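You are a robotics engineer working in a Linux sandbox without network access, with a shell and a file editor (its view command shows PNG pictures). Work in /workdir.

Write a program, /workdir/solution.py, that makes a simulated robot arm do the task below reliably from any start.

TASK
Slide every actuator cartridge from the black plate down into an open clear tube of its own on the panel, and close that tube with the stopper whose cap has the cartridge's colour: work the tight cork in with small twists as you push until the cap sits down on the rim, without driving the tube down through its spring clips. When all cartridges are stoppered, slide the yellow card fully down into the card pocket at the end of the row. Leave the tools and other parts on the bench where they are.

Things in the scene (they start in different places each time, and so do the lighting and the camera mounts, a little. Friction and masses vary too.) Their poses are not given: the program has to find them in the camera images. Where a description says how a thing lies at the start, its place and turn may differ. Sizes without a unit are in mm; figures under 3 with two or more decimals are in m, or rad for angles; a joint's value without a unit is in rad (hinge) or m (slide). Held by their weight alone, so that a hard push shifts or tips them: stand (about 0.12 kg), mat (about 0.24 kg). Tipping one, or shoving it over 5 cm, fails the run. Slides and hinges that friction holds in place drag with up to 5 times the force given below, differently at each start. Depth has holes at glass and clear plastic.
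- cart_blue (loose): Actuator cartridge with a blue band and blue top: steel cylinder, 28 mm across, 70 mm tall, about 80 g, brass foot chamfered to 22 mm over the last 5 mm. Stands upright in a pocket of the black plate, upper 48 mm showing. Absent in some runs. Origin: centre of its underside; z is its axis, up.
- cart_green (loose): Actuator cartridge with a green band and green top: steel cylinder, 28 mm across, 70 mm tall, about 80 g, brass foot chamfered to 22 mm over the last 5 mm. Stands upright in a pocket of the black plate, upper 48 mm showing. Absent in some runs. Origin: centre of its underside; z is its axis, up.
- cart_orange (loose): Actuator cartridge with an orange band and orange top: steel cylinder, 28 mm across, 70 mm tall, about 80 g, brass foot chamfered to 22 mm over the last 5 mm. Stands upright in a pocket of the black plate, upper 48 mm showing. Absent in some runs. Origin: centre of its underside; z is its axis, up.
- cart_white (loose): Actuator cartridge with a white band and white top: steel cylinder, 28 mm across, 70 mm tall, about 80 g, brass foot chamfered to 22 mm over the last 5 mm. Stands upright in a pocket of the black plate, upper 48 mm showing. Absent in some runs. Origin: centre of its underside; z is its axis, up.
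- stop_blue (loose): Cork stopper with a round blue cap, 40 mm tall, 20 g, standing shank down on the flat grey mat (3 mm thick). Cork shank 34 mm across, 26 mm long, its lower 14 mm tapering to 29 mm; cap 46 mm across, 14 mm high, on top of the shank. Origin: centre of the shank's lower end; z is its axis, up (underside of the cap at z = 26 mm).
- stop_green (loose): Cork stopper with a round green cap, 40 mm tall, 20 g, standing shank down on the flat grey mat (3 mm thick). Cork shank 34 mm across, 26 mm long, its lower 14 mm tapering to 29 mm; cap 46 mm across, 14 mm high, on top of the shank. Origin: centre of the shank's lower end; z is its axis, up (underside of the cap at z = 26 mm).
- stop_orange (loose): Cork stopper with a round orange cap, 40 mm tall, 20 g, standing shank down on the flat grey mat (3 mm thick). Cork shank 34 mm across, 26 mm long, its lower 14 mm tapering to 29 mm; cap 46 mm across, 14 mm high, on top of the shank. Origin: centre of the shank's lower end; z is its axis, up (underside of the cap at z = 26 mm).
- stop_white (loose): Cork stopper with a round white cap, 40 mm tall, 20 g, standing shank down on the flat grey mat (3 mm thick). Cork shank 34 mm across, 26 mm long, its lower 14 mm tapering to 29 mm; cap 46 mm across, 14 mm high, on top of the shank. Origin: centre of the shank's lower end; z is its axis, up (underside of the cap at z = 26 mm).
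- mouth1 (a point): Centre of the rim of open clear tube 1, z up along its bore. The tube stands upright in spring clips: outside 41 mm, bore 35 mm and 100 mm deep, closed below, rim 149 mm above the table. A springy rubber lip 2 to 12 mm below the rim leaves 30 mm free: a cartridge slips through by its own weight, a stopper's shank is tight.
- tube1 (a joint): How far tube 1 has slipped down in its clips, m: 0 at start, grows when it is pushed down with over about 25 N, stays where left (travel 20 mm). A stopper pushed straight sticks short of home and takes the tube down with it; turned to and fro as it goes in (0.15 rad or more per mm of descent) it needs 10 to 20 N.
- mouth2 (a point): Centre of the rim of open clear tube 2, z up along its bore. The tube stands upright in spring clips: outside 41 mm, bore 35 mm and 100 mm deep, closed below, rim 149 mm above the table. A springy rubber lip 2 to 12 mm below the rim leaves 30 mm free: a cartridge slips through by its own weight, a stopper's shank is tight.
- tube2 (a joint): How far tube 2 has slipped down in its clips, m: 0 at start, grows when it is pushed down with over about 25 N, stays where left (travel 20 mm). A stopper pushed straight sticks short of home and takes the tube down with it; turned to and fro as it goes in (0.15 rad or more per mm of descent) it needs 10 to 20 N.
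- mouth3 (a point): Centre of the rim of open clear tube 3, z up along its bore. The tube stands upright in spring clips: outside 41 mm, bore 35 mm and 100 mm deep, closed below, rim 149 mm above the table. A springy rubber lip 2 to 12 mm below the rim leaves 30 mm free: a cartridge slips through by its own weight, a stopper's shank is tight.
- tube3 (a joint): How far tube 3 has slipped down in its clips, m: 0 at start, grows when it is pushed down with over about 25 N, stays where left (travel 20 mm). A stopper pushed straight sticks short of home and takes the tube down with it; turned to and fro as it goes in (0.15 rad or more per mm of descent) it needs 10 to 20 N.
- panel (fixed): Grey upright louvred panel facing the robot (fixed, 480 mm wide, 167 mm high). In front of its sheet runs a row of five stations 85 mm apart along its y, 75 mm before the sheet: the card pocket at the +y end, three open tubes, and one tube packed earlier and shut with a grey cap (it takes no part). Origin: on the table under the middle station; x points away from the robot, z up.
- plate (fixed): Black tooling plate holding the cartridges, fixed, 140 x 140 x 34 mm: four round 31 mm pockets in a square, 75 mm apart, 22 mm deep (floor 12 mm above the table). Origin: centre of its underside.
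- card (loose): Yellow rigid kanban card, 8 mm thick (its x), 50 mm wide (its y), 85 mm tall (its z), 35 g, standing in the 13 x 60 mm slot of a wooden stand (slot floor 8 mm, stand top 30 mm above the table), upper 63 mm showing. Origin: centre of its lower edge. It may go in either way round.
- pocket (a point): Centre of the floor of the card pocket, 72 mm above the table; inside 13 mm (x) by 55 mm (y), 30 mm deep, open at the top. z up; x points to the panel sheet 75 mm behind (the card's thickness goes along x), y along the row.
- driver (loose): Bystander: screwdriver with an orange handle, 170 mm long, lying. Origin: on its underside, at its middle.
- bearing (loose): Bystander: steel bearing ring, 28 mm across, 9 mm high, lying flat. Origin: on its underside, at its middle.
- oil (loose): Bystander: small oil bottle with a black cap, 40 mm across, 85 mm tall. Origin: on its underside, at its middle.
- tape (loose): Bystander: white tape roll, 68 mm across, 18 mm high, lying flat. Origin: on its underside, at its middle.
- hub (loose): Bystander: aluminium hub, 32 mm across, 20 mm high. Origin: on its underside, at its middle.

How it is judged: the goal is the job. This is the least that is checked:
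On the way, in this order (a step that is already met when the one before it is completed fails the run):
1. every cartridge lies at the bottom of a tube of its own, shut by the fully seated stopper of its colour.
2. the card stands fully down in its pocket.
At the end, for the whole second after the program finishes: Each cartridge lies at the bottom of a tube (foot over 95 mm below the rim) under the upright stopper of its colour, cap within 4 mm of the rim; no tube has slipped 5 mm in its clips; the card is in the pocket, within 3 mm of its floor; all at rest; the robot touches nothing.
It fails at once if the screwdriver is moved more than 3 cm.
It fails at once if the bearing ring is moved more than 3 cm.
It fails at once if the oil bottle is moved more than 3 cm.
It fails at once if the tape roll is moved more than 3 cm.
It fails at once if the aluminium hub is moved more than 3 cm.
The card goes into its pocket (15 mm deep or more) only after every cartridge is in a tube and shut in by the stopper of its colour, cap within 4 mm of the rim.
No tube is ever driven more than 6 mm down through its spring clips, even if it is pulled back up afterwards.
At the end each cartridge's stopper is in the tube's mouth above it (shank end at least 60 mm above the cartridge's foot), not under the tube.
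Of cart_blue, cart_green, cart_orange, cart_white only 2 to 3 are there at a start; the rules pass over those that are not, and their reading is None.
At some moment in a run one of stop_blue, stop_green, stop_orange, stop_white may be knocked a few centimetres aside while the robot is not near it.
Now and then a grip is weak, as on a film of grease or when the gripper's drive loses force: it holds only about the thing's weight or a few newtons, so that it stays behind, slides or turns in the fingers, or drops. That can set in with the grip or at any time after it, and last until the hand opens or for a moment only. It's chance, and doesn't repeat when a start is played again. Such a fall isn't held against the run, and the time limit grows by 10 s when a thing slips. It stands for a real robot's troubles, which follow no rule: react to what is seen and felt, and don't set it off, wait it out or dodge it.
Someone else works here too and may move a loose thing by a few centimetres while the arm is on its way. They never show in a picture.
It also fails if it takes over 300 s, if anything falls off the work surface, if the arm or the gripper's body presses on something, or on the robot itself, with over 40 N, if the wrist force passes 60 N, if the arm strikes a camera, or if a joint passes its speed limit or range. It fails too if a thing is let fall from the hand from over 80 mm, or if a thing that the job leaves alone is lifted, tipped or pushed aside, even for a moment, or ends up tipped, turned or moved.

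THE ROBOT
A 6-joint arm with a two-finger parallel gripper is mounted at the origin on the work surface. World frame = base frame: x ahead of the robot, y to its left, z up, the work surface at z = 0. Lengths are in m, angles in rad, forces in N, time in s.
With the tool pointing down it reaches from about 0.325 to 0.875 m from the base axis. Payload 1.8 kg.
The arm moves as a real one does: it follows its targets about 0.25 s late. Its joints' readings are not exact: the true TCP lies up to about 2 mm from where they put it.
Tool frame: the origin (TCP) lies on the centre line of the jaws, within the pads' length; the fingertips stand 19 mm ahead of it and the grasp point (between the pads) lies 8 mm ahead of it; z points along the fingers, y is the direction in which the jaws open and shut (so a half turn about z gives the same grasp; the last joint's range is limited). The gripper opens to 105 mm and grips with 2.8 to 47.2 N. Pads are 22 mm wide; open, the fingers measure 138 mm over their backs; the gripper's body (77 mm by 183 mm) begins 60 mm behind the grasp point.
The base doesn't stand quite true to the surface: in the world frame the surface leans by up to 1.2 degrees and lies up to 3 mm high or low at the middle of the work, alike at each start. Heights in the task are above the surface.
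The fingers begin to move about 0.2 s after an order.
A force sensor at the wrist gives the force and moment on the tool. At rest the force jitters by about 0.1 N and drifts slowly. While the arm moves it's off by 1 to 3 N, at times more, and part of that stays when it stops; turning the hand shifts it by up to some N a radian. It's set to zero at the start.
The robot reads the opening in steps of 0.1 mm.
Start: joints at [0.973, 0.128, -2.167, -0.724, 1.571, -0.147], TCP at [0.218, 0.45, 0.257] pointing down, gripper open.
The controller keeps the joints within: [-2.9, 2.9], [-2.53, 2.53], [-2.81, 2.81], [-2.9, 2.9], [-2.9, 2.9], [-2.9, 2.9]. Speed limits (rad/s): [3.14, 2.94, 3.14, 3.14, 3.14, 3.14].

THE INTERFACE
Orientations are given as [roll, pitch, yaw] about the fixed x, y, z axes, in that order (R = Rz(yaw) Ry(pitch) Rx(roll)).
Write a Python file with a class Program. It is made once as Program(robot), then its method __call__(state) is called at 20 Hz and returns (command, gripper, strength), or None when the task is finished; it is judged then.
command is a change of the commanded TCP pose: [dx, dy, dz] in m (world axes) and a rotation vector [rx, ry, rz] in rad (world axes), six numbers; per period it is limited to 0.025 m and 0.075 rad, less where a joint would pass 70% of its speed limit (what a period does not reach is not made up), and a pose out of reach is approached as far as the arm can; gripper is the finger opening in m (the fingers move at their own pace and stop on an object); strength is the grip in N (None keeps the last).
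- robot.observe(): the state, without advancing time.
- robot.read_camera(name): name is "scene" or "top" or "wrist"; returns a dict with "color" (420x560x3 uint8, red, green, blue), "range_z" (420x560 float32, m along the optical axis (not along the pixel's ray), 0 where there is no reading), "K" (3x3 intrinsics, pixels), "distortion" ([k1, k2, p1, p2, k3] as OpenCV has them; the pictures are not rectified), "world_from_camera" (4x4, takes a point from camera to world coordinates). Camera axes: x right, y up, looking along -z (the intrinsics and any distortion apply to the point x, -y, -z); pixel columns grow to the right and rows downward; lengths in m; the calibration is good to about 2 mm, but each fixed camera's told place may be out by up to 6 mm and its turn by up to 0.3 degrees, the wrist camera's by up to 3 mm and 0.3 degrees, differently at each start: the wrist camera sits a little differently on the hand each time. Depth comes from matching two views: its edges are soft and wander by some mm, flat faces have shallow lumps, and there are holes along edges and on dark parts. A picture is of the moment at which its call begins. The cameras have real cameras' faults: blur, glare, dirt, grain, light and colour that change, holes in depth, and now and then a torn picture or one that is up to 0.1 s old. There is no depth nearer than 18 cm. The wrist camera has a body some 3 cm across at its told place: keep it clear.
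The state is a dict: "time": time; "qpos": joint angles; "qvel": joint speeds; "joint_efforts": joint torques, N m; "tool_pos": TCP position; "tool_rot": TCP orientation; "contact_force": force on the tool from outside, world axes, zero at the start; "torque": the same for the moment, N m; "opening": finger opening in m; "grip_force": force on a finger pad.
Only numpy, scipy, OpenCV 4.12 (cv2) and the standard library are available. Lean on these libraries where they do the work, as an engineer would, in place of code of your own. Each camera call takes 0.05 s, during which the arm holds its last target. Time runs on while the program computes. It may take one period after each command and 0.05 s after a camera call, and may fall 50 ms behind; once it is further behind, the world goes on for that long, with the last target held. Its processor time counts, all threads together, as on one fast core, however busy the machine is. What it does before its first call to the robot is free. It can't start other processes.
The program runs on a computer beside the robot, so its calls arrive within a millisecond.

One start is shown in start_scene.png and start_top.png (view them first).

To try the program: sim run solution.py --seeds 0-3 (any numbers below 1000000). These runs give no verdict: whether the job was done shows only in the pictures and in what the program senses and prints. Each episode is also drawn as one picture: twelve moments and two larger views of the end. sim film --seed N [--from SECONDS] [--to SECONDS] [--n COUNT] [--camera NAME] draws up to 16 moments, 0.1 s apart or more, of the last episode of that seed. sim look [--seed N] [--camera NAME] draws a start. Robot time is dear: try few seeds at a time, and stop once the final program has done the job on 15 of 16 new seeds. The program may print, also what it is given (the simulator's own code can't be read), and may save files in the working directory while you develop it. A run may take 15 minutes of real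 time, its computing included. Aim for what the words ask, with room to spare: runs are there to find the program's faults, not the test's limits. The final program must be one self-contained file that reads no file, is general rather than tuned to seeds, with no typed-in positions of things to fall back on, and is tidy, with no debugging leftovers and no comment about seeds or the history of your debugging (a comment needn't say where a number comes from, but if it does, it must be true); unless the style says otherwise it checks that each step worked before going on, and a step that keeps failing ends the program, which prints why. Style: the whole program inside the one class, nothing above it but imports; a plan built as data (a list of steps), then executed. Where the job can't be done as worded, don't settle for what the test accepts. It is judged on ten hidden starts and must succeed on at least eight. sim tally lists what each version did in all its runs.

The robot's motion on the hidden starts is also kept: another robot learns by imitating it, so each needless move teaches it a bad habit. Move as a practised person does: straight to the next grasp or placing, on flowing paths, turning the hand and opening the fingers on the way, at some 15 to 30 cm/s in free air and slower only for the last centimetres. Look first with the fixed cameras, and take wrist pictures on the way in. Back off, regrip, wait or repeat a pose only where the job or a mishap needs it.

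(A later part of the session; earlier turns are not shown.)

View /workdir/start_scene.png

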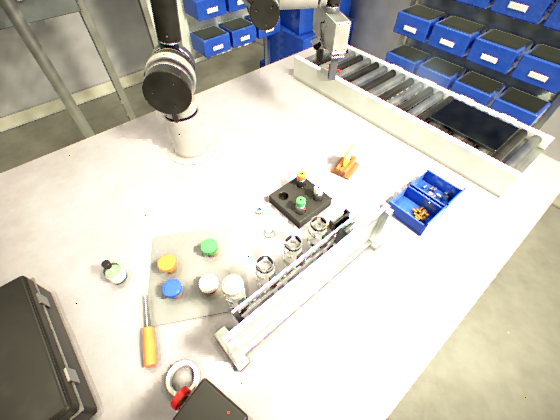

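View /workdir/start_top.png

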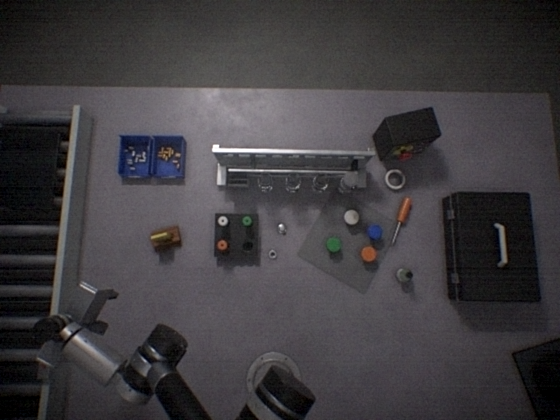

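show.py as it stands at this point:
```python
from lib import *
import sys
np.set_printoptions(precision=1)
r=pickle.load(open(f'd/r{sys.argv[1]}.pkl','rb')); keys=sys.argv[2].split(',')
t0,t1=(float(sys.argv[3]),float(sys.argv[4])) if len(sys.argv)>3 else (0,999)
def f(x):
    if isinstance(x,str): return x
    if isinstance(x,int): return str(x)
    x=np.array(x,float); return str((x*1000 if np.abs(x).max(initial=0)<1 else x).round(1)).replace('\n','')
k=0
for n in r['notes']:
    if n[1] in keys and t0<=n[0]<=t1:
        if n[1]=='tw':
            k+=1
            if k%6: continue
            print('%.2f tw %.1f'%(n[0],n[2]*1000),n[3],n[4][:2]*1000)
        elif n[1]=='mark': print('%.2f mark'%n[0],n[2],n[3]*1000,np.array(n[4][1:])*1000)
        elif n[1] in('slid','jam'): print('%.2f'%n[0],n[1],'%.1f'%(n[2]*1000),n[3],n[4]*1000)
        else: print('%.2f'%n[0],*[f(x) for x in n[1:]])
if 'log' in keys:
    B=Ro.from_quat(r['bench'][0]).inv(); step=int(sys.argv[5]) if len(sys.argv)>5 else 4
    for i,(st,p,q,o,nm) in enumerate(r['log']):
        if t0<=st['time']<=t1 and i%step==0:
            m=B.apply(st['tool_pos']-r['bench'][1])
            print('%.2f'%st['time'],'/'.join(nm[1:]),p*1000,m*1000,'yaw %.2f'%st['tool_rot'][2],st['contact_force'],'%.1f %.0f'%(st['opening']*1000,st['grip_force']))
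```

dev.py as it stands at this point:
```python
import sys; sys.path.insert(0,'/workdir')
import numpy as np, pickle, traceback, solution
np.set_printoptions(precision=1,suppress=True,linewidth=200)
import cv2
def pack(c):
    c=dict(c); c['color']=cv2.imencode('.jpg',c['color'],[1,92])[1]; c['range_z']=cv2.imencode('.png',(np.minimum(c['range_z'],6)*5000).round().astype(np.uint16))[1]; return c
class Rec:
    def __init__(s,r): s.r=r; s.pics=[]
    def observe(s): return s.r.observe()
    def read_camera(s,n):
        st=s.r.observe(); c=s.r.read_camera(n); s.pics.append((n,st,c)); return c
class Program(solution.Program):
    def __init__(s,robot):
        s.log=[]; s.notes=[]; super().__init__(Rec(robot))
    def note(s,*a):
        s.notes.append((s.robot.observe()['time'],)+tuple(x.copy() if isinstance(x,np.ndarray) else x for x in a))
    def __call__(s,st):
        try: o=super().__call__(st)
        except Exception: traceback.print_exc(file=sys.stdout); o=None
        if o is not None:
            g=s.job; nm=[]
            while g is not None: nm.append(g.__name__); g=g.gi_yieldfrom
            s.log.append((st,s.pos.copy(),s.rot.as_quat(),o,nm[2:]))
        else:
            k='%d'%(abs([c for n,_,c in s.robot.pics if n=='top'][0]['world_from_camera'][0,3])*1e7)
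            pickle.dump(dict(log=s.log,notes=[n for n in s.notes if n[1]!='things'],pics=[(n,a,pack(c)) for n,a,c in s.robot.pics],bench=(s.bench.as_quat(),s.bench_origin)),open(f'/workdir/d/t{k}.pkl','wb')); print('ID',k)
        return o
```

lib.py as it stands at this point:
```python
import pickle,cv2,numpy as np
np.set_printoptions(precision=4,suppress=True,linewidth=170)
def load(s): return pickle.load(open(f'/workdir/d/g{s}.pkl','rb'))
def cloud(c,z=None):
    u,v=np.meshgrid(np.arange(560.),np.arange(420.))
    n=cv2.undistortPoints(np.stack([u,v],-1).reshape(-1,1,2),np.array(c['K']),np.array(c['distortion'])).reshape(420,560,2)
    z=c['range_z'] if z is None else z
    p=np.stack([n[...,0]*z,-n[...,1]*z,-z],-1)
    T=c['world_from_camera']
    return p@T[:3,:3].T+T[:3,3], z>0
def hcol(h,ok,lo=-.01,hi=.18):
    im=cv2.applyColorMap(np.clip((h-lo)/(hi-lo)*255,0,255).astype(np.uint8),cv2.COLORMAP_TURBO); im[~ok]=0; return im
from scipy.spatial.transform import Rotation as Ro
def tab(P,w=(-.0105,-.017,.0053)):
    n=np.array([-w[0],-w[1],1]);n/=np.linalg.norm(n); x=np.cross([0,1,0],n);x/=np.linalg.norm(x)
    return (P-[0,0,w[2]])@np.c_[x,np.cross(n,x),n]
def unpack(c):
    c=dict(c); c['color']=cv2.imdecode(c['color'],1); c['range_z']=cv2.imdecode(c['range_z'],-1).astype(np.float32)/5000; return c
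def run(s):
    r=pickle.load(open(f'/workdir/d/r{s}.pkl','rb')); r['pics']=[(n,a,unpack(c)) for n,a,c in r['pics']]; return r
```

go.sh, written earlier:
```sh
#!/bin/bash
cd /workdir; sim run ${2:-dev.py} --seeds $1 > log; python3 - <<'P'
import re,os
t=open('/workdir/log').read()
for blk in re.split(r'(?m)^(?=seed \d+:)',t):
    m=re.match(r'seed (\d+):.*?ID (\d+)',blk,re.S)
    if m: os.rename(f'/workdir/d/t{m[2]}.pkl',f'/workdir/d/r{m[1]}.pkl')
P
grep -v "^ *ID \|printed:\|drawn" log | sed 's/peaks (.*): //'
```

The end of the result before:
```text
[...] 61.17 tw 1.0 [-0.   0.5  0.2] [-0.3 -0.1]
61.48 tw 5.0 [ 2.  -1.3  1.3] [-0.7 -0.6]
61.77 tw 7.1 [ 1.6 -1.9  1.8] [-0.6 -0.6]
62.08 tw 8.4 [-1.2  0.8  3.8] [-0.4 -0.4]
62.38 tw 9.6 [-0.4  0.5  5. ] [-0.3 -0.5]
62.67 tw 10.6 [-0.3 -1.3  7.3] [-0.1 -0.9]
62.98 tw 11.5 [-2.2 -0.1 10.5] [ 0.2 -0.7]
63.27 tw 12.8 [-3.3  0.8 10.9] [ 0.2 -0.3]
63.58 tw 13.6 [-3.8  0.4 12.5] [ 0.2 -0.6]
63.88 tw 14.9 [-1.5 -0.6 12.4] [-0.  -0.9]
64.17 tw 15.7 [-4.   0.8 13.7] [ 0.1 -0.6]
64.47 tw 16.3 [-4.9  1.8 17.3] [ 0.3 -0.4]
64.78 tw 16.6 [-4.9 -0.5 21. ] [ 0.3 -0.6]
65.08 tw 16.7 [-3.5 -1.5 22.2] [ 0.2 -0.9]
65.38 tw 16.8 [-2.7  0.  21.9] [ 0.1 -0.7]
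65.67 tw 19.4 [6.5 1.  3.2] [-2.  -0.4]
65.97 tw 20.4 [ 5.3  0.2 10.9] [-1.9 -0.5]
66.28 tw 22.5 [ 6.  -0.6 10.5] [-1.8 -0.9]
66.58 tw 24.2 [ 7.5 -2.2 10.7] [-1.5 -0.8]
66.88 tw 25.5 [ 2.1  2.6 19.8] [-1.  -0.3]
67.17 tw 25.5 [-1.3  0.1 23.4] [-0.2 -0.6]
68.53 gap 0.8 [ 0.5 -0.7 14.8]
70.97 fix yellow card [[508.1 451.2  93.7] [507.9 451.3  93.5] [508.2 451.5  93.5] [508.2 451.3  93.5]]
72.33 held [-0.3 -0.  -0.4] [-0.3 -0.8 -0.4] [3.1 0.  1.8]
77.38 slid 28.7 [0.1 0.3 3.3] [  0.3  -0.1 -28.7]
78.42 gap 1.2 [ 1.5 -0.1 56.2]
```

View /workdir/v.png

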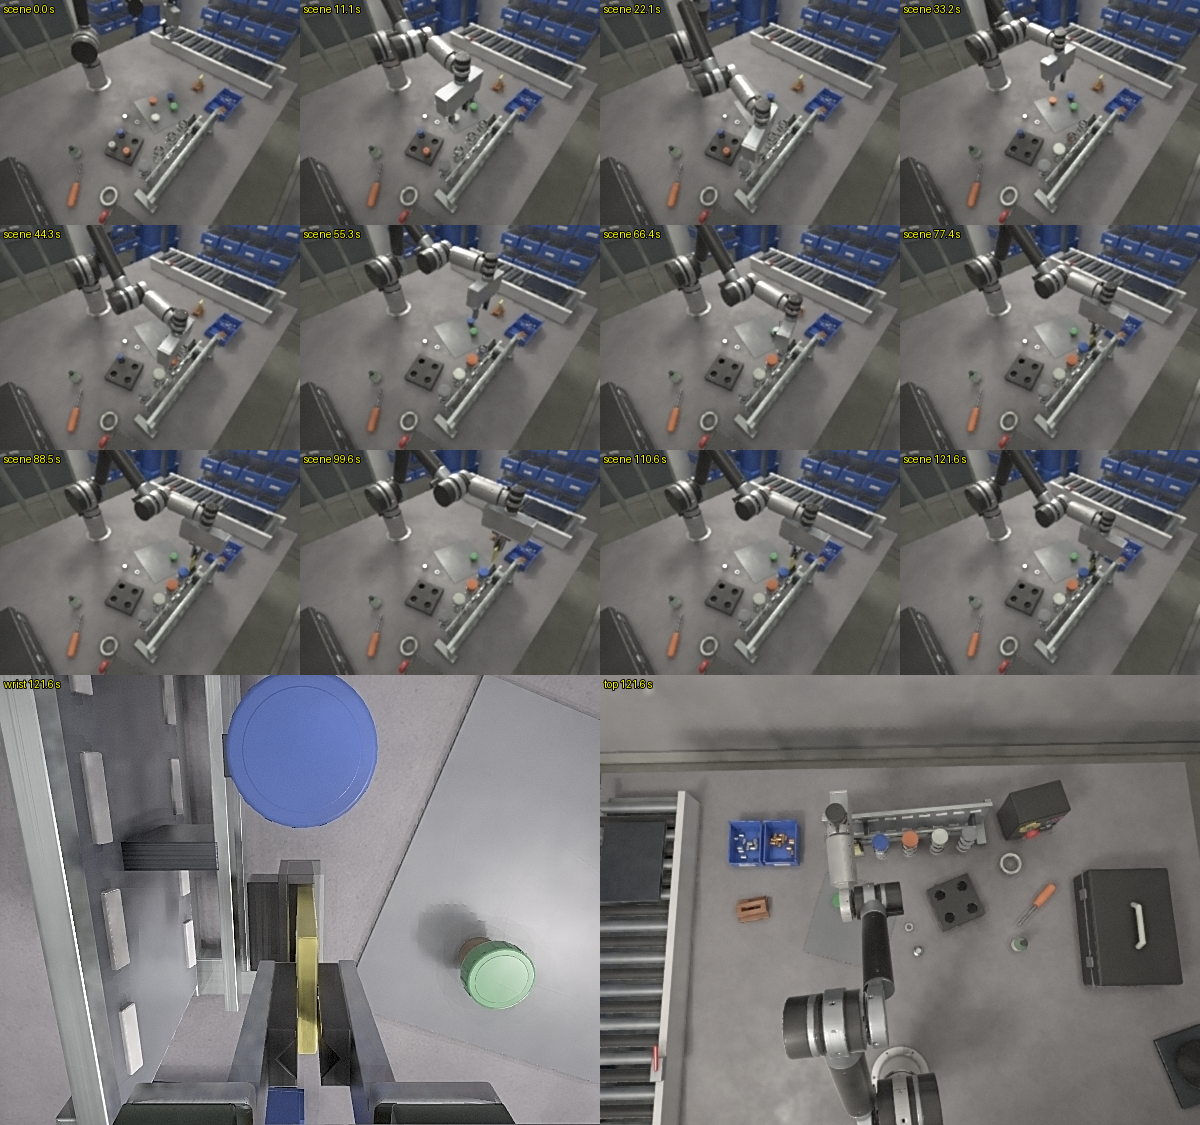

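```bash
cd /workdir; python3 show.py 1 log 0 16.5 3 | cut -c1-150; python3 show.py 1 log 68 81 3; python3 show.py 1 lvl | awk '{printf "%s:%s ",$1,$4}'
```

```text
0.00 pick/glide [214.9 444.2 259.9] [214.2 445.8 259.9] yaw 1.12 [0. 0. 0.] 105.4 0
0.53 pick/glide [224.8 419.9 258.9] [214.2 445.8 259.9] yaw 1.12 [ 0.   0.4 -0. ] 105.4 0
0.68 pick/glide [238.  387.3 257.6] [218.2 440.1 262.6] yaw 1.08 [-0.8  1.2 -0.1] 93.6 0
0.82 pick/glide [252.1 352.6 256.3] [227.2 416.3 260.7] yaw 1.03 [-0.7  0.2 -0.5] 65.9 0
0.97 pick/glide [266.2 317.8 255. ] [240.3 385.7 260.4] yaw 0.97 [ 0.5 -0.3 -0.3] 56.4 0
1.12 pick/glide [280.3 283.1 253.6] [254.3 352.3 259.5] yaw 0.92 [-1.3 -0.3 -0.4] 56.0 0
1.27 pick/glide [294.5 248.4 252.3] [268.6 317.9 258.3] yaw 0.86 [-0.4  0.6  0.8] 56.0 0
1.43 pick/glide [308.6 213.7 250.9] [283.2 283.6 257.5] yaw 0.81 [ 1.1  0.4 -0.7] 56.0 0
1.57 pick/glide [322.7 179.  249.6] [298.1 249.2 256.9] yaw 0.76 [-1.4  0.7 -1.1] 56.0 0
1.73 pick/glide [336.8 144.2 248.2] [312.8 214.6 256.2] yaw 0.70 [-2.3 -0.6 -0.1] 56.0 0
1.88 pick/glide [350.9 109.5 246.9] [327.2 179.8 255. ] yaw 0.65 [-1.3  0.5  1.7] 56.0 0
2.02 pick/glide [365.   74.8 245.5] [340.9 144.8 253.1] yaw 0.60 [-1.9 -0.5 -0.5] 56.0 0
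2.17 pick/glide [379.1  40.1 244.2] [353.5 109.8 252.2] yaw 0.54 [-0.1  1.  -0.2] 56.0 0
2.33 pick/glide [393.2   5.4 242.8] [364.4  75.1 248.7] yaw 0.49 [-1.7 -0.3  0.3] 56.0 0
2.48 pick/glide [407.3 -29.4 241.5] [377.6  40.8 246.2] yaw 0.43 [-2.  -0.6 -0.4] 56.0 0
2.62 pick/glide [421.4 -64.1 240.2] [391.8   6.4 245.2] yaw 0.38 [-2.   0.1  1.2] 56.0 0
2.77 pick/glide [435.5 -98.8 238.8] [405.9 -28.1 244.1] yaw 0.33 [-2.9 -0.4  1.3] 56.0 0
2.92 pick/glide [ 449.6 -133.5  237.5] [420.1 -62.6 243. ] yaw 0.27 [-3.2 -0.6  0.5] 56.0 0
3.08 pick/glide [ 463.6 -167.9  236.1] [434.3 -97.2 241.9] yaw 0.22 [-2.9 -0.9 -0.7] 56.0 0
3.23 pick/glide [ 474.  -193.6  233.7] [ 448.8 -131.9  241.2] yaw 0.16 [-1.7 -0.  -1. ] 56.0 0
3.38 pick/glide [ 480.5 -209.6  220.6] [ 462.7 -164.6  241. ] yaw 0.12 [-3.2 -1.  -0.4] 56.0 0
3.52 pick/glide [ 483.  -215.8  197.4] [ 471.4 -188.8  234.7] yaw 0.09 [-4.8 -0.2 -0.4] 56.0 0
3.77 pick/glide [ 489.5 -226.8  159.2] [ 480.3 -210.2  209.8] yaw 0.07 [-2.8  0.1 -0.2] 56.0 0
4.08 pick/glide [ 491.3 -229.3  123. ] [ 489.5 -223.7  177.1] yaw 0.07 [-3.2  0.1 -0.1] 56.0 0
4.22 pick/glide [ 491.2 -229.2  107.5] [ 493.5 -228.8  160.3] yaw 0.07 [-2.6 -0.9  0.5] 56.0 0
4.38 pick/glide [ 491.2 -229.2   95.5] [ 494.2 -230.   134.4] yaw 0.07 [-2.5 -0.5  0.9] 56.0 0
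4.53 pick/glide [ 491.2 -229.2   86.3] [ 494.1 -230.   115.9] yaw 0.07 [-2.1  0.   0.2] 56.0 0
4.67 pick/glide [ 491.2 -229.2   86.3] [ 494.  -230.1  102.7] yaw 0.07 [-2.8 -1.2 -0.2] 56.0 0
4.83 pick [ 491.2 -229.2   86.3] [ 492.2 -229.1   91.5] yaw 0.07 [-3.  -0.  -0.5] 56.0 0
4.97 pick [ 491.2 -229.2   86.3] [ 492. -229.   89.] yaw 0.07 [-3.1 -0.5  0.3] 56.0 0
5.12 pick [ 491.2 -229.2   86.3] [ 492.  -229.    88.5] yaw 0.07 [-3.  -0.4  0.4] 44.2 0
5.28 pick [ 491.2 -229.2   86.3] [ 491.9 -229.    88. ] yaw 0.07 [-3.   0.4  2.5] 27.1 35
5.42 carry/glide [ 491.2 -229.2   96.8] [ 492. -229.   88.] yaw 0.07 [-3.3  0.7  4.4] 27.1 35
5.58 carry/glide [ 491.2 -229.2  123.1] [ 491.8 -228.9   88.1] yaw 0.07 [-2.3 -0.8  1.7] 27.1 35
5.72 carry/glide [ 492.6 -228.3  159.6] [ 489.  -227.8   97. ] yaw 0.08 [-0.  -5.1 -3. ] 27.1 35
5.88 carry/glide [ 504.6 -220.9  190.1] [ 486.5 -226.8  121.7] yaw 0.08 [-3.6 -0.3 -1.5] 27.1 35
6.03 carry/glide [ 528.  -206.5  212.4] [ 490.2 -228.9  155.3] yaw 0.07 [-3.5 -1.  -0.4] 27.1 35
6.17 carry/glide [ 555.6 -189.4  231.2] [ 503.6 -223.   184.7] yaw 0.07 [-3.9 -0.7 -0.2] 27.1 35
6.33 carry/glide [ 582.1 -173.1  249.2] [ 525.8 -210.   206.8] yaw 0.07 [-4.1 -0.7 -1.6] 27.1 35
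6.47 carry/glide [ 607.1 -157.7  256. ] [ 552.  -194.5  227.3] yaw 0.07 [-2.7 -0.7 -1.9] 27.1 35
6.62 carry/glide [ 632.5 -142.   259.2] [ 578.4 -179.3  247.4] yaw 0.07 [-2.7 -0.3 -0.6] 27.1 35
6.78 carry/glide [ 654.3 -128.6  261.9] [ 603.6 -164.   255.1] yaw 0.07 [-4.   0.  -1.2] 27.1 35
6.92 carry/glide [ 666.3 -121.8  259.3] [ 628.3 -149.   258.6] yaw 0.07 [-4.3  0.3 -0.8] 27.1 35
7.22 carry/glide [ 678.5 -123.5  235.3] [ 659.5 -129.3  259.6] yaw 0.07 [-3.2 -0.7 -0.8] 27.1 35
7.47 carry/glide [ 680.  -123.8  232.3] [ 672.3 -123.7  242. ] yaw 0.07 [-2.9 -0.3  0.1] 27.1 35
7.62 carry/glide [ 680.1 -123.8  232.2] [ 677.1 -123.4  234.6] yaw 0.07 [-3.5 -0.3 -1.1] 27.1 35
7.78 slide_in [ 680.3 -123.9  229.7] [ 679.3 -123.4  233.6] yaw 0.08 [-3.1 -0.4 -0.4] 27.1 35
7.92 slide_in [ 680.3 -124.   226. ] [ 680.3 -123.5  233.6] yaw 0.08 [-3.3 -0.5 -0.4] 27.1 35
8.07 slide_in [ 680.  -124.1  222.2] [ 681.4 -123.7  231.7] yaw 0.08 [-3.6 -0.1 -0.4] 27.1 35
8.22 slide_in [ 679.3 -124.   218.5] [ 682.9 -124.1  229.7] yaw 0.08 [-3.4 -0.2 -0.7] 27.1 35
8.38 slide_in [ 678.5 -124.   214.7] [ 682.1 -123.8  225.3] yaw 0.08 [-3.3 -0.4  0.1] 27.1 35
8.53 slide_in [ 678.4 -124.   208.7] [ 680.3 -123.2  220. ] yaw 0.08 [-3.3 -0.3 -0.8] 27.1 35
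8.68 slide_in [ 678.4 -124.   198.2] [ 679.5 -122.9  215.8] yaw 0.08 [-3.3 -0.4 -0.8] 27.1 35
8.82 slide_in [ 678.4 -124.   187.7] [ 679.4 -122.8  208.7] yaw 0.08 [-2.8 -2.   0.2] 27.1 35
8.97 slide_in [ 678.4 -124.1  177.2] [ 679.4 -122.7  198.6] yaw 0.08 [-3.3 -3.9  1.1] 27.1 35
9.12 slide_in [ 678.4 -124.3  174.2] [ 679.5 -122.7  188.4] yaw 0.08 [-3.  -5.7  3.1] 27.1 35
9.28 slide_in [ 678.4 -124.7  174.2] [ 679.6 -122.6  179.8] yaw 0.08 [-2.7 -7.9  3.8] 27.1 35
9.43 release [ 678.4 -124.7  174.2] [ 679.8 -122.6  176.8] yaw 0.08 [-3.  -8.3  4.1] 27.1 35
9.57 rise_and_look/glide [ 678.4 -124.7  176. ] [ 679.7 -122.   175.8] yaw 0.08 [-2.8  1.4  0.2] 31.3 0
9.72 rise_and_look/glide [ 678.4 -124.7  191.7] [ 679.  -121.9  174.6] yaw 0.08 [-2.8 -0.2  0.4] 46.9 0
9.88 rise_and_look/glide [ 678.4 -124.7  215.7] [ 677.1 -121.3  173.4] yaw 0.08 [-2.7 -0.5 -0.2] 48.0 0
10.03 rise_and_look/glide [ 678.4 -124.7  239.7] [ 676.  -121.3  188.1] yaw 0.08 [-2.6 -0.5 -0.3] 48.0 0
10.18 rise_and_look/glide [ 678.4 -124.7  261.8] [ 677.5 -122.2  214.1] yaw 0.08 [-3.   0.3  0.7] 48.0 0
10.38 pick/glide [ 667.7 -114.2  274.7] [ 677.8 -122.8  244.4] yaw 0.08 [-2.6 -0.5  0.6] 48.0 0
10.53 pick/glide [650.7 -97.3 273.1] [ 674.6 -122.2  259.6] yaw 0.08 [-3.1 -1.1 -1.1] 52.2 0
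10.68 pick/glide [626.5 -73.5 261.5] [ 666.9 -116.3  275.1] yaw 0.07 [-3.2 -1.4  1.1] 65.3 0
10.82 pick/glide [601.5 -48.7 248.5] [647.6 -97.6 271.6] yaw 0.07 [-3.7  0.7  1. ] 66.0 0
10.97 pick/glide [576.5 -24.  235.5] [625.4 -74.9 262. ] yaw 0.07 [-2.4 -0.7  1.1] 66.0 0
11.12 pick/glide [551.5   0.8 222.6] [601.4 -50.5 250. ] yaw 0.07 [-3.  -0.1 -0.2] 66.0 0
11.28 pick/glide [529.1  22.9 211. ] [576.9 -25.7 237.2] yaw 0.07 [-2.6  0.6  0.3] 66.0 0
11.43 pick/glide [515.6  36.2 194.7] [552.6  -1.4 224.5] yaw 0.07 [-3.2 -0.2 -1.1] 66.0 0
11.57 pick/glide [510.3  41.4 170.7] [532.8  18.6 212.5] yaw 0.07 [-3.9 -0.1  0.5] 66.0 0
11.78 pick/glide [505.8  44.1 137.3] [518.9  33.6 193.5] yaw 0.07 [-3.2 -0.1  0.6] 66.0 0
12.07 pick/glide [503.4  43.8  97.4] [511.1  40.4 154.8] yaw 0.07 [-2.3  0.3 -0.5] 66.0 0
12.28 pick/glide [503.5  43.7  71.6] [508.1  41.1 126.7] yaw 0.07 [-3.3  0.2  0.1] 66.0 0
12.43 pick/glide [503.5  43.7  59.6] [508.6  41.5 101.8] yaw 0.07 [-3.2 -0.9  0.8] 66.0 0
12.57 pick/glide [503.5  43.7  48.8] [507.   41.9  79.1] yaw 0.07 [-2.9 -0.1  0.4] 66.0 0
12.72 pick/glide [503.5  43.7  47.4] [507.3  42.1  65.8] yaw 0.07 [-3.5 -1.   0.7] 66.0 0
12.88 pick/glide [503.5  43.7  47.3] [505.9  42.3  54.8] yaw 0.07 [-2.8 -0.3 -0.3] 66.0 0
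13.03 pick [503.5  43.7  47.3] [504.5  42.5  50.1] yaw 0.07 [-3.3 -0.3  0.3] 66.0 0
13.18 pick [503.5  43.7  47.3] [504.4  43.6  49.5] yaw 0.07 [-3.1 -0.1  0.4] 61.8 0
13.32 pick [503.5  43.7  47.3] [504.4  44.   49.2] yaw 0.07 [-3.5 -0.5  2.5] 44.6 47
13.47 carry/glide [503.5  43.7  52.6] [504.5  44.1  49.1] yaw 0.07 [-4.9 -1.   6.3] 44.6 47
13.62 carry/glide [503.5  43.7  73.6] [504.5  44.1  49.1] yaw 0.07 [-4.4 -1.1  6.2] 44.6 47
13.78 carry/glide [503.5  43.7 108.8] [501.7  44.3  52.7] yaw 0.08 [-3.  -0.7 -1.2] 44.5 47
13.93 carry/glide [507.   40.4 144.1] [502.2  44.3  75.5] yaw 0.08 [-3.  -0.1 -0.3] 44.5 47
14.07 carry/glide [520.5  27.5 172. ] [500.2  44.1 106.7] yaw 0.08 [-3.2 -0.6 -0.4] 44.5 47
14.22 carry/glide [542.8   6.5 192. ] [506.5  42.7 140. ] yaw 0.08 [-4.1  0.   2. ] 44.5 47
14.38 carry/glide [566.4 -16.  210.5] [521.2  31.2 166.9] yaw 0.09 [-3.9 -0.1  1.1] 44.5 47
14.53 carry/glide [587.6 -36.1 225.2] [541.9  12.3 187.1] yaw 0.09 [-3.8  0.6 -0.1] 44.5 47
14.68 carry/glide [609.2 -56.5 228.4] [564.3  -8.4 206.1] yaw 0.09 [-2.2 -0.1 -0.4] 44.5 47
14.82 carry/glide [630.9 -77.1 230.7] [586.9 -28.6 223.5] yaw 0.09 [-2.7 -0.7  0.5] 44.5 47
14.97 carry/glide [652.2 -97.4 232.9] [608.3 -48.7 228.4] yaw 0.09 [-3.2 -0.5  0.3] 44.5 47
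15.12 carry/glide [ 666.5 -110.9  233.1] [630.1 -68.9 230.7] yaw 0.09 [-3.2 -0.6 -0.4] 44.5 47
15.28 carry/glide [ 673.4 -117.4  222.7] [649.7 -87.3 232.3] yaw 0.09 [-3.2  0.3 -0.3] 44.5 47
15.43 carry/glide [ 678.1 -121.9  209.2] [ 663.3 -100.3  230.2] yaw 0.09 [-2.9 -1.   1.1] 44.5 47
15.57 carry/glide [ 680.5 -124.2  202.3] [ 670.8 -110.7  219.9] yaw 0.08 [-3.6 -0.4  0. ] 44.5 47
15.72 carry/glide [ 680.2 -123.9  203.2] [ 676.1 -118.5  207.9] yaw 0.08 [-3.  -0.4 -0.9] 44.5 47
15.88 carry/glide [ 680.2 -123.9  203.2] [ 678.8 -121.9  203.5] yaw 0.08 [-3.3 -0.6 -0.4] 44.5 47
16.02 twist_in [ 680.4 -124.2  201. ] [ 680.1 -123.1  204.7] yaw 0.08 [-3.4 -0.3  0. ] 44.5 47
16.18 twist_in [ 680.3 -124.4  198.7] [ 680.6 -123.5  204.6] yaw 0.08 [-3.5 -0.1  0.1] 44.5 47
16.32 twist_in [ 680.1 -124.4  196.5] [ 681.1 -123.9  202.5] yaw 0.08 [-3.  -0.1 -0. ] 44.5 47
16.48 twist_in [ 679.6 -124.3  194.2] [ 681.9 -124.4  201.1] yaw 0.08 [-3.3 -0.3 -0.3] 44.5 47
68.03 rise_and_look/glide [665.9  45.9 208.5] [665.5  45.2 167.7] yaw 0.29 [-2.1 -0.3  0.3] 66.0 0
68.17 rise_and_look/glide [665.9  45.9 232.5] [662.8  45.1 181.3] yaw 0.29 [-1.8 -0.2  0.3] 66.0 0
68.33 rise_and_look/glide [665.9  45.9 256.5] [664.3  44.7 206.7] yaw 0.29 [-1.6 -0.4 -0.1] 66.0 0
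68.47 pick/glide [665.3  47.3 274.8] [664.6  44.3 230.1] yaw 0.29 [-1.8 -0.4 -0.2] 66.0 0
68.67 pick/glide [657.1  68.8 285.6] [665.   43.8 258.4] yaw 0.29 [-2.4 -1.1  1. ] 66.0 0
68.83 pick/glide [645.7  98.5 284.8] [662.2  49.3 272.2] yaw 0.37 [-2.2 -2.   0.9] 54.2 0
68.97 pick/glide [632.4 133.3 280.6] [657.4  68.  283.2] yaw 0.47 [-2.3 -0.8  0.7] 44.4 0
69.12 pick/glide [619.1 168.1 276.4] [647.7  96.7 285.3] yaw 0.58 [-2.5 -0.4 -0.5] 44.0 0
69.28 pick/glide [605.8 202.9 272.2] [634.1 130.2 280.7] yaw 0.70 [-1.8 -1.1 -0.1] 44.0 0
69.42 pick/glide [592.5 237.7 268. ] [621.4 164.8 276.9] yaw 0.81 [-1.1 -2.1 -0.4] 44.0 0
69.58 pick/glide [579.2 272.5 263.7] [608.4 199.6 273.4] yaw 0.92 [-1.1 -1.2 -0. ] 44.0 0
69.72 pick/glide [565.8 307.3 259.5] [595.5 234.5 272.9] yaw 1.03 [0.3 0.8 0.6] 44.0 0
69.88 pick/glide [552.5 342.1 255.3] [581.9 269.2 270.5] yaw 1.14 [ 0.   0.4 -0.2] 44.0 0
70.03 pick/glide [539.2 376.9 251.1] [565.9 302.9 261.8] yaw 1.25 [ 0.4  0.4 -0.5] 44.0 0
70.17 pick/glide [526.3 410.6 247. ] [552.7 337.4 257.1] yaw 1.36 [0.3 0.4 0.6] 44.0 0
70.33 pick/glide [517.2 434.4 239.9] [540.5 372.4 253.8] yaw 1.47 [0.5 0.7 0.8] 44.0 0
70.47 pick/glide [512.1 447.6 221.9] [529.3 403.9 249.9] yaw 1.57 [1.9 2.4 0.5] 44.0 0
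70.62 pick/glide [510.3 452.5 197.1] [519.5 428.9 238.7] yaw 1.62 [1.  1.2 1.5] 44.0 0
70.92 pick/glide [508.4 451.5 150. ] [514.3 451.9 206.5] yaw 1.66 [0.3 1.1 0.8] 44.0 0
71.12 pick/glide [508.2 451.4 121.1] [512.5 453.4 179. ] yaw 1.72 [1.3 0.2 1.2] 44.0 0
71.28 pick/glide [508.2 451.4 108.3] [512.1 453.6 150.9] yaw 1.74 [ 0.4  1.  -0.1] 44.0 0
71.42 pick/glide [508.2 451.4  96.3] [511.  452.9 125.9] yaw 1.75 [ 1.1  1.5 -0.1] 44.0 0
71.58 pick/glide [508.2 451.4  91.5] [510.3 452.5 110.8] yaw 1.75 [1.9 1.7 0.4] 44.0 0
71.72 pick/glide [508.2 451.4  91.5] [509.3 451.9  99. ] yaw 1.75 [2.  1.2 0.4] 44.0 0
71.88 pick [508.2 451.4  91.5] [508.8 451.7  94. ] yaw 1.75 [1.4 1.8 0.4] 44.0 0
72.03 pick [508.2 451.4  91.5] [509.  451.8  93.6] yaw 1.75 [1.3 1.6 0.5] 39.8 0
72.17 pick [508.2 451.4  91.5] [508.9 451.8  93.2] yaw 1.75 [1.2 1.7 0.6] 14.0 0
72.33 carry/glide [508.2 451.4  93.2] [509.  451.8  93.1] yaw 1.75 [0.9 1.1 2.7] 7.8 30
72.47 carry/glide [508.2 451.4 109. ] [508.5 452.4  93.1] yaw 1.75 [1.3 1.3 2.7] 7.8 30
72.62 carry/glide [508.2 451.4 140.5] [507.6 452.   93.2] yaw 1.75 [ 1.4  1.7 -0.5] 7.8 30
72.78 carry/glide [508.2 451.4 178. ] [505.  450.1 107.4] yaw 1.75 [ 1.5  2.3 -0. ] 7.8 30
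72.92 carry/glide [508.2 451.4 214.6] [504.7 449.7 138. ] yaw 1.75 [ 1.9  1.6 -0.8] 7.8 30
73.08 carry/glide [509.9 447.8 241.5] [505.7 450.2 174.4] yaw 1.75 [0.9 1.2 1. ] 7.8 30
73.22 carry/glide [516.5 433.9 257.7] [506.1 450.3 208.7] yaw 1.75 [ 2.   3.4 -0.4] 7.8 30
73.38 carry/glide [527.8 410.  262.7] [505.4 448.5 234.4] yaw 1.75 [1.7 1.6 0.6] 7.8 30
73.53 carry/glide [540.7 382.9 264. ] [512.9 434.4 251.1] yaw 1.74 [ 0.7  2.3 -0.6] 7.8 30
73.67 carry/glide [553.6 355.8 265.2] [529.9 410.6 263.6] yaw 1.73 [1.2 1.9 0.8] 7.8 30
73.83 carry/glide [566.4 328.7 266.4] [543.7 382.5 266.4] yaw 1.71 [ 1.5  1.6 -0.9] 7.8 30
73.97 carry/glide [579.3 301.7 267.7] [555.7 354.6 266.3] yaw 1.70 [0.9 2.2 0.1] 7.8 30
74.12 carry/glide [592.1 274.6 268.9] [568.2 327.3 267.4] yaw 1.69 [ 0.1  1.8 -0.5] 7.8 30
74.28 carry/glide [605.  247.5 270.2] [581.1 300.4 269. ] yaw 1.68 [ 1.7  1.5 -0.8] 7.8 30
74.42 carry/glide [617.8 220.4 271.4] [593.9 273.3 270.1] yaw 1.67 [0.9 0.7 0.4] 7.8 30
74.58 carry/glide [630.7 193.3 272.7] [604.9 245.7 269.1] yaw 1.67 [ 1.3  0.9 -0.6] 7.8 30
74.72 carry/glide [643.4 166.6 273.9] [616.8 218.3 271.1] yaw 1.66 [ 1.1  0.9 -0.9] 7.8 30
74.88 carry/glide [651.8 148.8 274.7] [631.4 191.8 277.6] yaw 1.65 [1.5 1.9 0.2] 7.8 30
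75.03 carry/glide [655.5 141.  267.1] [643.3 167.2 276.6] yaw 1.65 [0.4 2.1 0.1] 7.8 30
75.17 carry/glide [656.5 138.9 252.3] [650.9 150.9 273.4] yaw 1.64 [ 1.2  1.2 -0.1] 7.8 30
75.33 carry/glide [657.5 136.8 237.5] [655.9 143.4 266.7] yaw 1.65 [ 0.8  1.1 -0.1] 7.8 30
75.47 carry/glide [658.5 134.7 222.6] [658.5 140.2 254.1] yaw 1.65 [1.3 1.3 0.1] 7.8 30
75.62 carry/glide [659.5 132.5 207.8] [658.5 137.6 237.7] yaw 1.65 [1.1 1.3 0.4] 7.8 30
75.78 carry/glide [660.4 130.7 195.3] [659.3 135.2 222.5] yaw 1.65 [1.  2.1 0.8] 7.8 30
75.92 carry/glide [660.4 130.7 195. ] [660.  132.9 207.8] yaw 1.65 [ 1.6  1.6 -0.7] 7.8 30
76.08 slide_in [660.5 130.3 191.2] [660.2 131.5 197.8] yaw 1.65 [ 0.9  1.1 -0.6] 7.8 30
76.22 slide_in [660.4 130.2 187.5] [660.9 131.1 195.8] yaw 1.65 [0.9 1.4 0. ] 7.8 30
76.38 slide_in [660.2 130.1 183.7] [660.9 130.8 192.6] yaw 1.65 [ 1.   1.2 -0.2] 7.8 30
76.53 slide_in [660.1 130.1 180. ] [660.7 130.7 188.3] yaw 1.65 [1.2 1.3 0.5] 7.8 30
76.67 slide_in [660.1 130.1 176.2] [660.6 130.6 184.4] yaw 1.65 [1.1 1.  0.1] 7.8 30
76.83 slide_in [660.1 130.1 165.7] [660.5 130.6 180.6] yaw 1.65 [1.3 1.2 0.2] 7.8 30
76.97 slide_in [660.1 130.1 159.7] [660.7 130.6 175.2] yaw 1.65 [ 1.3  1.5 -0. ] 7.8 30
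77.12 slide_in [660.1 130.1 156. ] [660.3 130.5 166. ] yaw 1.65 [ 1.4  1.1 -0.3] 7.8 30
77.28 slide_in [660.1 130.1 152.2] [660.2 130.5 160.2] yaw 1.65 [0.8 1.2 0.2] 7.8 30
77.42 release [660.1 130.1 157.4] [661.5 130.6 158.4] yaw 1.65 [-1.4  1.6  9.8] 7.8 30
77.58 release [660.1 130.1 157.4] [662.4 130.7 158.3] yaw 1.65 [-2.3  1.1 14.4] 7.8 30
77.72 rise_and_look/glide [660.1 130.1 167.9] [661.8 130.7 157.5] yaw 1.65 [1.3 1.1 1.3] 28.6 0
77.88 rise_and_look/glide [660.1 130.1 190.9] [659.  130.5 155.1] yaw 1.65 [1.4 1.7 0.3] 43.2 0
78.03 rise_and_look/glide [660.1 130.1 214.9] [656.  130.  165.1] yaw 1.65 [-0.1  0.8 -1.1] 43.9 0
78.17 rise_and_look/glide [660.1 130.1 238.9] [658.3 129.9 190.6] yaw 1.65 [ 0.3  1.8 -0.8] 44.0 0
78.33 rise_and_look/glide [660.1 130.1 261.6] [658.6 129.7 214. ] yaw 1.65 [1.1 1.1 0.1] 44.0 0
78.53  [660.1 130.1 261.6] [659.1 129.3 244.9] yaw 1.65 [0.8 1.3 1.6] 44.0 0
78.67  [660.1 130.1 261.6] [659.8 129.1 257.5] yaw 1.65 [1.5 1.4 0.8] 44.0 0
0.25:0.1 0.25:0.1 3.62:2.3 3.73:2.2 3.83:2.2 3.92:2.2 4.03:2.2 6.97:2.1 7.08:2.1 7.17:2.1 7.28:2.1 7.38:2.1 10.28:2.0 11.72:2.2 11.82:2.2 11.93:2.2 12.03:2.2 12.12:2.3 24.12:2.0 25.07:2.2 25.18:2.2 25.27:2.2 25.38:2.1 25.48:2.1 25.57:2.1 28.52:2.1 28.62:2.0 28.73:2.0 28.82:2.0 28.93:2.0 31.62:1.8 33.38:2.4 33.48:2.4 33.58:2.6 33.67:2.7 33.77:2.9 46.02:1.9 47.38:2.3 47.48:2.3 47.58:2.3 47.67:2.2 47.77:2.2 51.02:2.0 51.12:2.0 51.23:1.9 51.33:1.9 51.42:1.9 54.27:1.8 55.88:1.8 55.98:1.9 56.08:2.0 56.17:2.1 56.27:2.1 68.53:1.9 70.67:0.5 70.78:0.4 70.88:0.3 70.97:0.3 78.42:2.0
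```

```bash
cd /workdir; cat > t1.py <<'E'
import sys; sys.path.insert(0,'/workdir')
import dev, numpy as np
from scipy.spatial.transform import Rotation
class Program(dev.Program):
    ATTEMPTS=1
    def make_plan(s):
        p=super().make_plan(); return [(p[0][0],p[0][1],p[-2][2]),p[-1]]
    def choose_grasp(s,t):
        if t.kind=='card': return Rotation.from_euler('xyz',[np.pi,0,t.heading-np.pi/2])
        return super().choose_grasp(t)
    def slide_in(s,t,k,*a,**kw):
        if t.kind=='card':
            yield from s.pause(.5); s.look('wrist')
        yield from super().slide_in(t,k,*a,**kw)
E
./go.sh 1 t1.py;  python3 show.py 1 fix,held,slid,jam,gap; python3 - <<'E'
from lib import *
r=run(1); ims=[]
W=[(st,c) for n,st,c in r['pics'] if n=='wrist']
for st,c in W[-5:]: print(st['time'],st['tool_rot'],st['qpos'])
for st,c in [W[-3],W[-2],W[-1]]:
    P,ok=cloud(c); P=tab(P); ims.append(np.vstack([c['color'][...,::-1],hcol(P[...,2],ok)]))
cv2.imwrite('v.png',np.hstack(ims))
E
```

View /workdir/v.png

```text
seed 1: ran (22.66 s, 0.26 s of it while the program computed)
  {'wrist_N': 16.86, 'joint_speed': 0.4}
    21.2 s, yellow card, try 1: it stands 2.8 mm above the pocket's floor
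    Stopped: the yellow card failed 1 times, last: it stands 2.8 mm above the pocket's floor
1 run
4.03 fix white cartridge [[ 491.1 -228.7   84.4] [ 491.1 -228.9   84.3] [ 491.  -229.3   84.3] [ 491.3 -229.2   84.3] [ 491.3 -229.3   84.3]]
5.33 held [-0.7  0.   3.7] [-0.7  0.1  3.7] [3.1 0.  0.1]
9.78 slid 46.3 [ 0.8 -9.4  5.6] [ -0.9   0.8 -46.3]
13.23 fix yellow card [[508.8 452.4  93.7] [508.7 453.   93.5] [508.5 453.1  93.5] [508.7 452.4  93.4]]
14.58 held [ 0.7  0.  -0.5] [ 0.7  0.4 -0.5] [ 3.1  0.  -1.4]
20.18 slid 29.3 [-2.3 -0.   9. ] [  0.7   0.  -29.3]
21.23 gap 2.8 [ 2.5  0.2 57.8]
12.9833 [ 3.1289 -0.0153 -1.4886] [ 0.6032  0.5895 -1.6063 -0.6065  1.5638  2.092 ]
13.0833 [ 3.1319 -0.0135 -1.4923] [ 0.6121  0.6153 -1.6068 -0.6362  1.5641  2.1045]
13.1833 [ 3.1315 -0.0135 -1.4844] [ 0.6179  0.6367 -1.6153 -0.6656  1.5643  2.1023]
18.7333 [ 3.1288 -0.0176 -1.4962] [ 0.0977  0.6155 -1.6586 -0.6901  1.5535  1.594 ]
21.1833 [ 3.1213 -0.0177 -1.496 ] [ 0.0962  0.5734 -1.6349 -0.6168  1.5535  1.5926]
```

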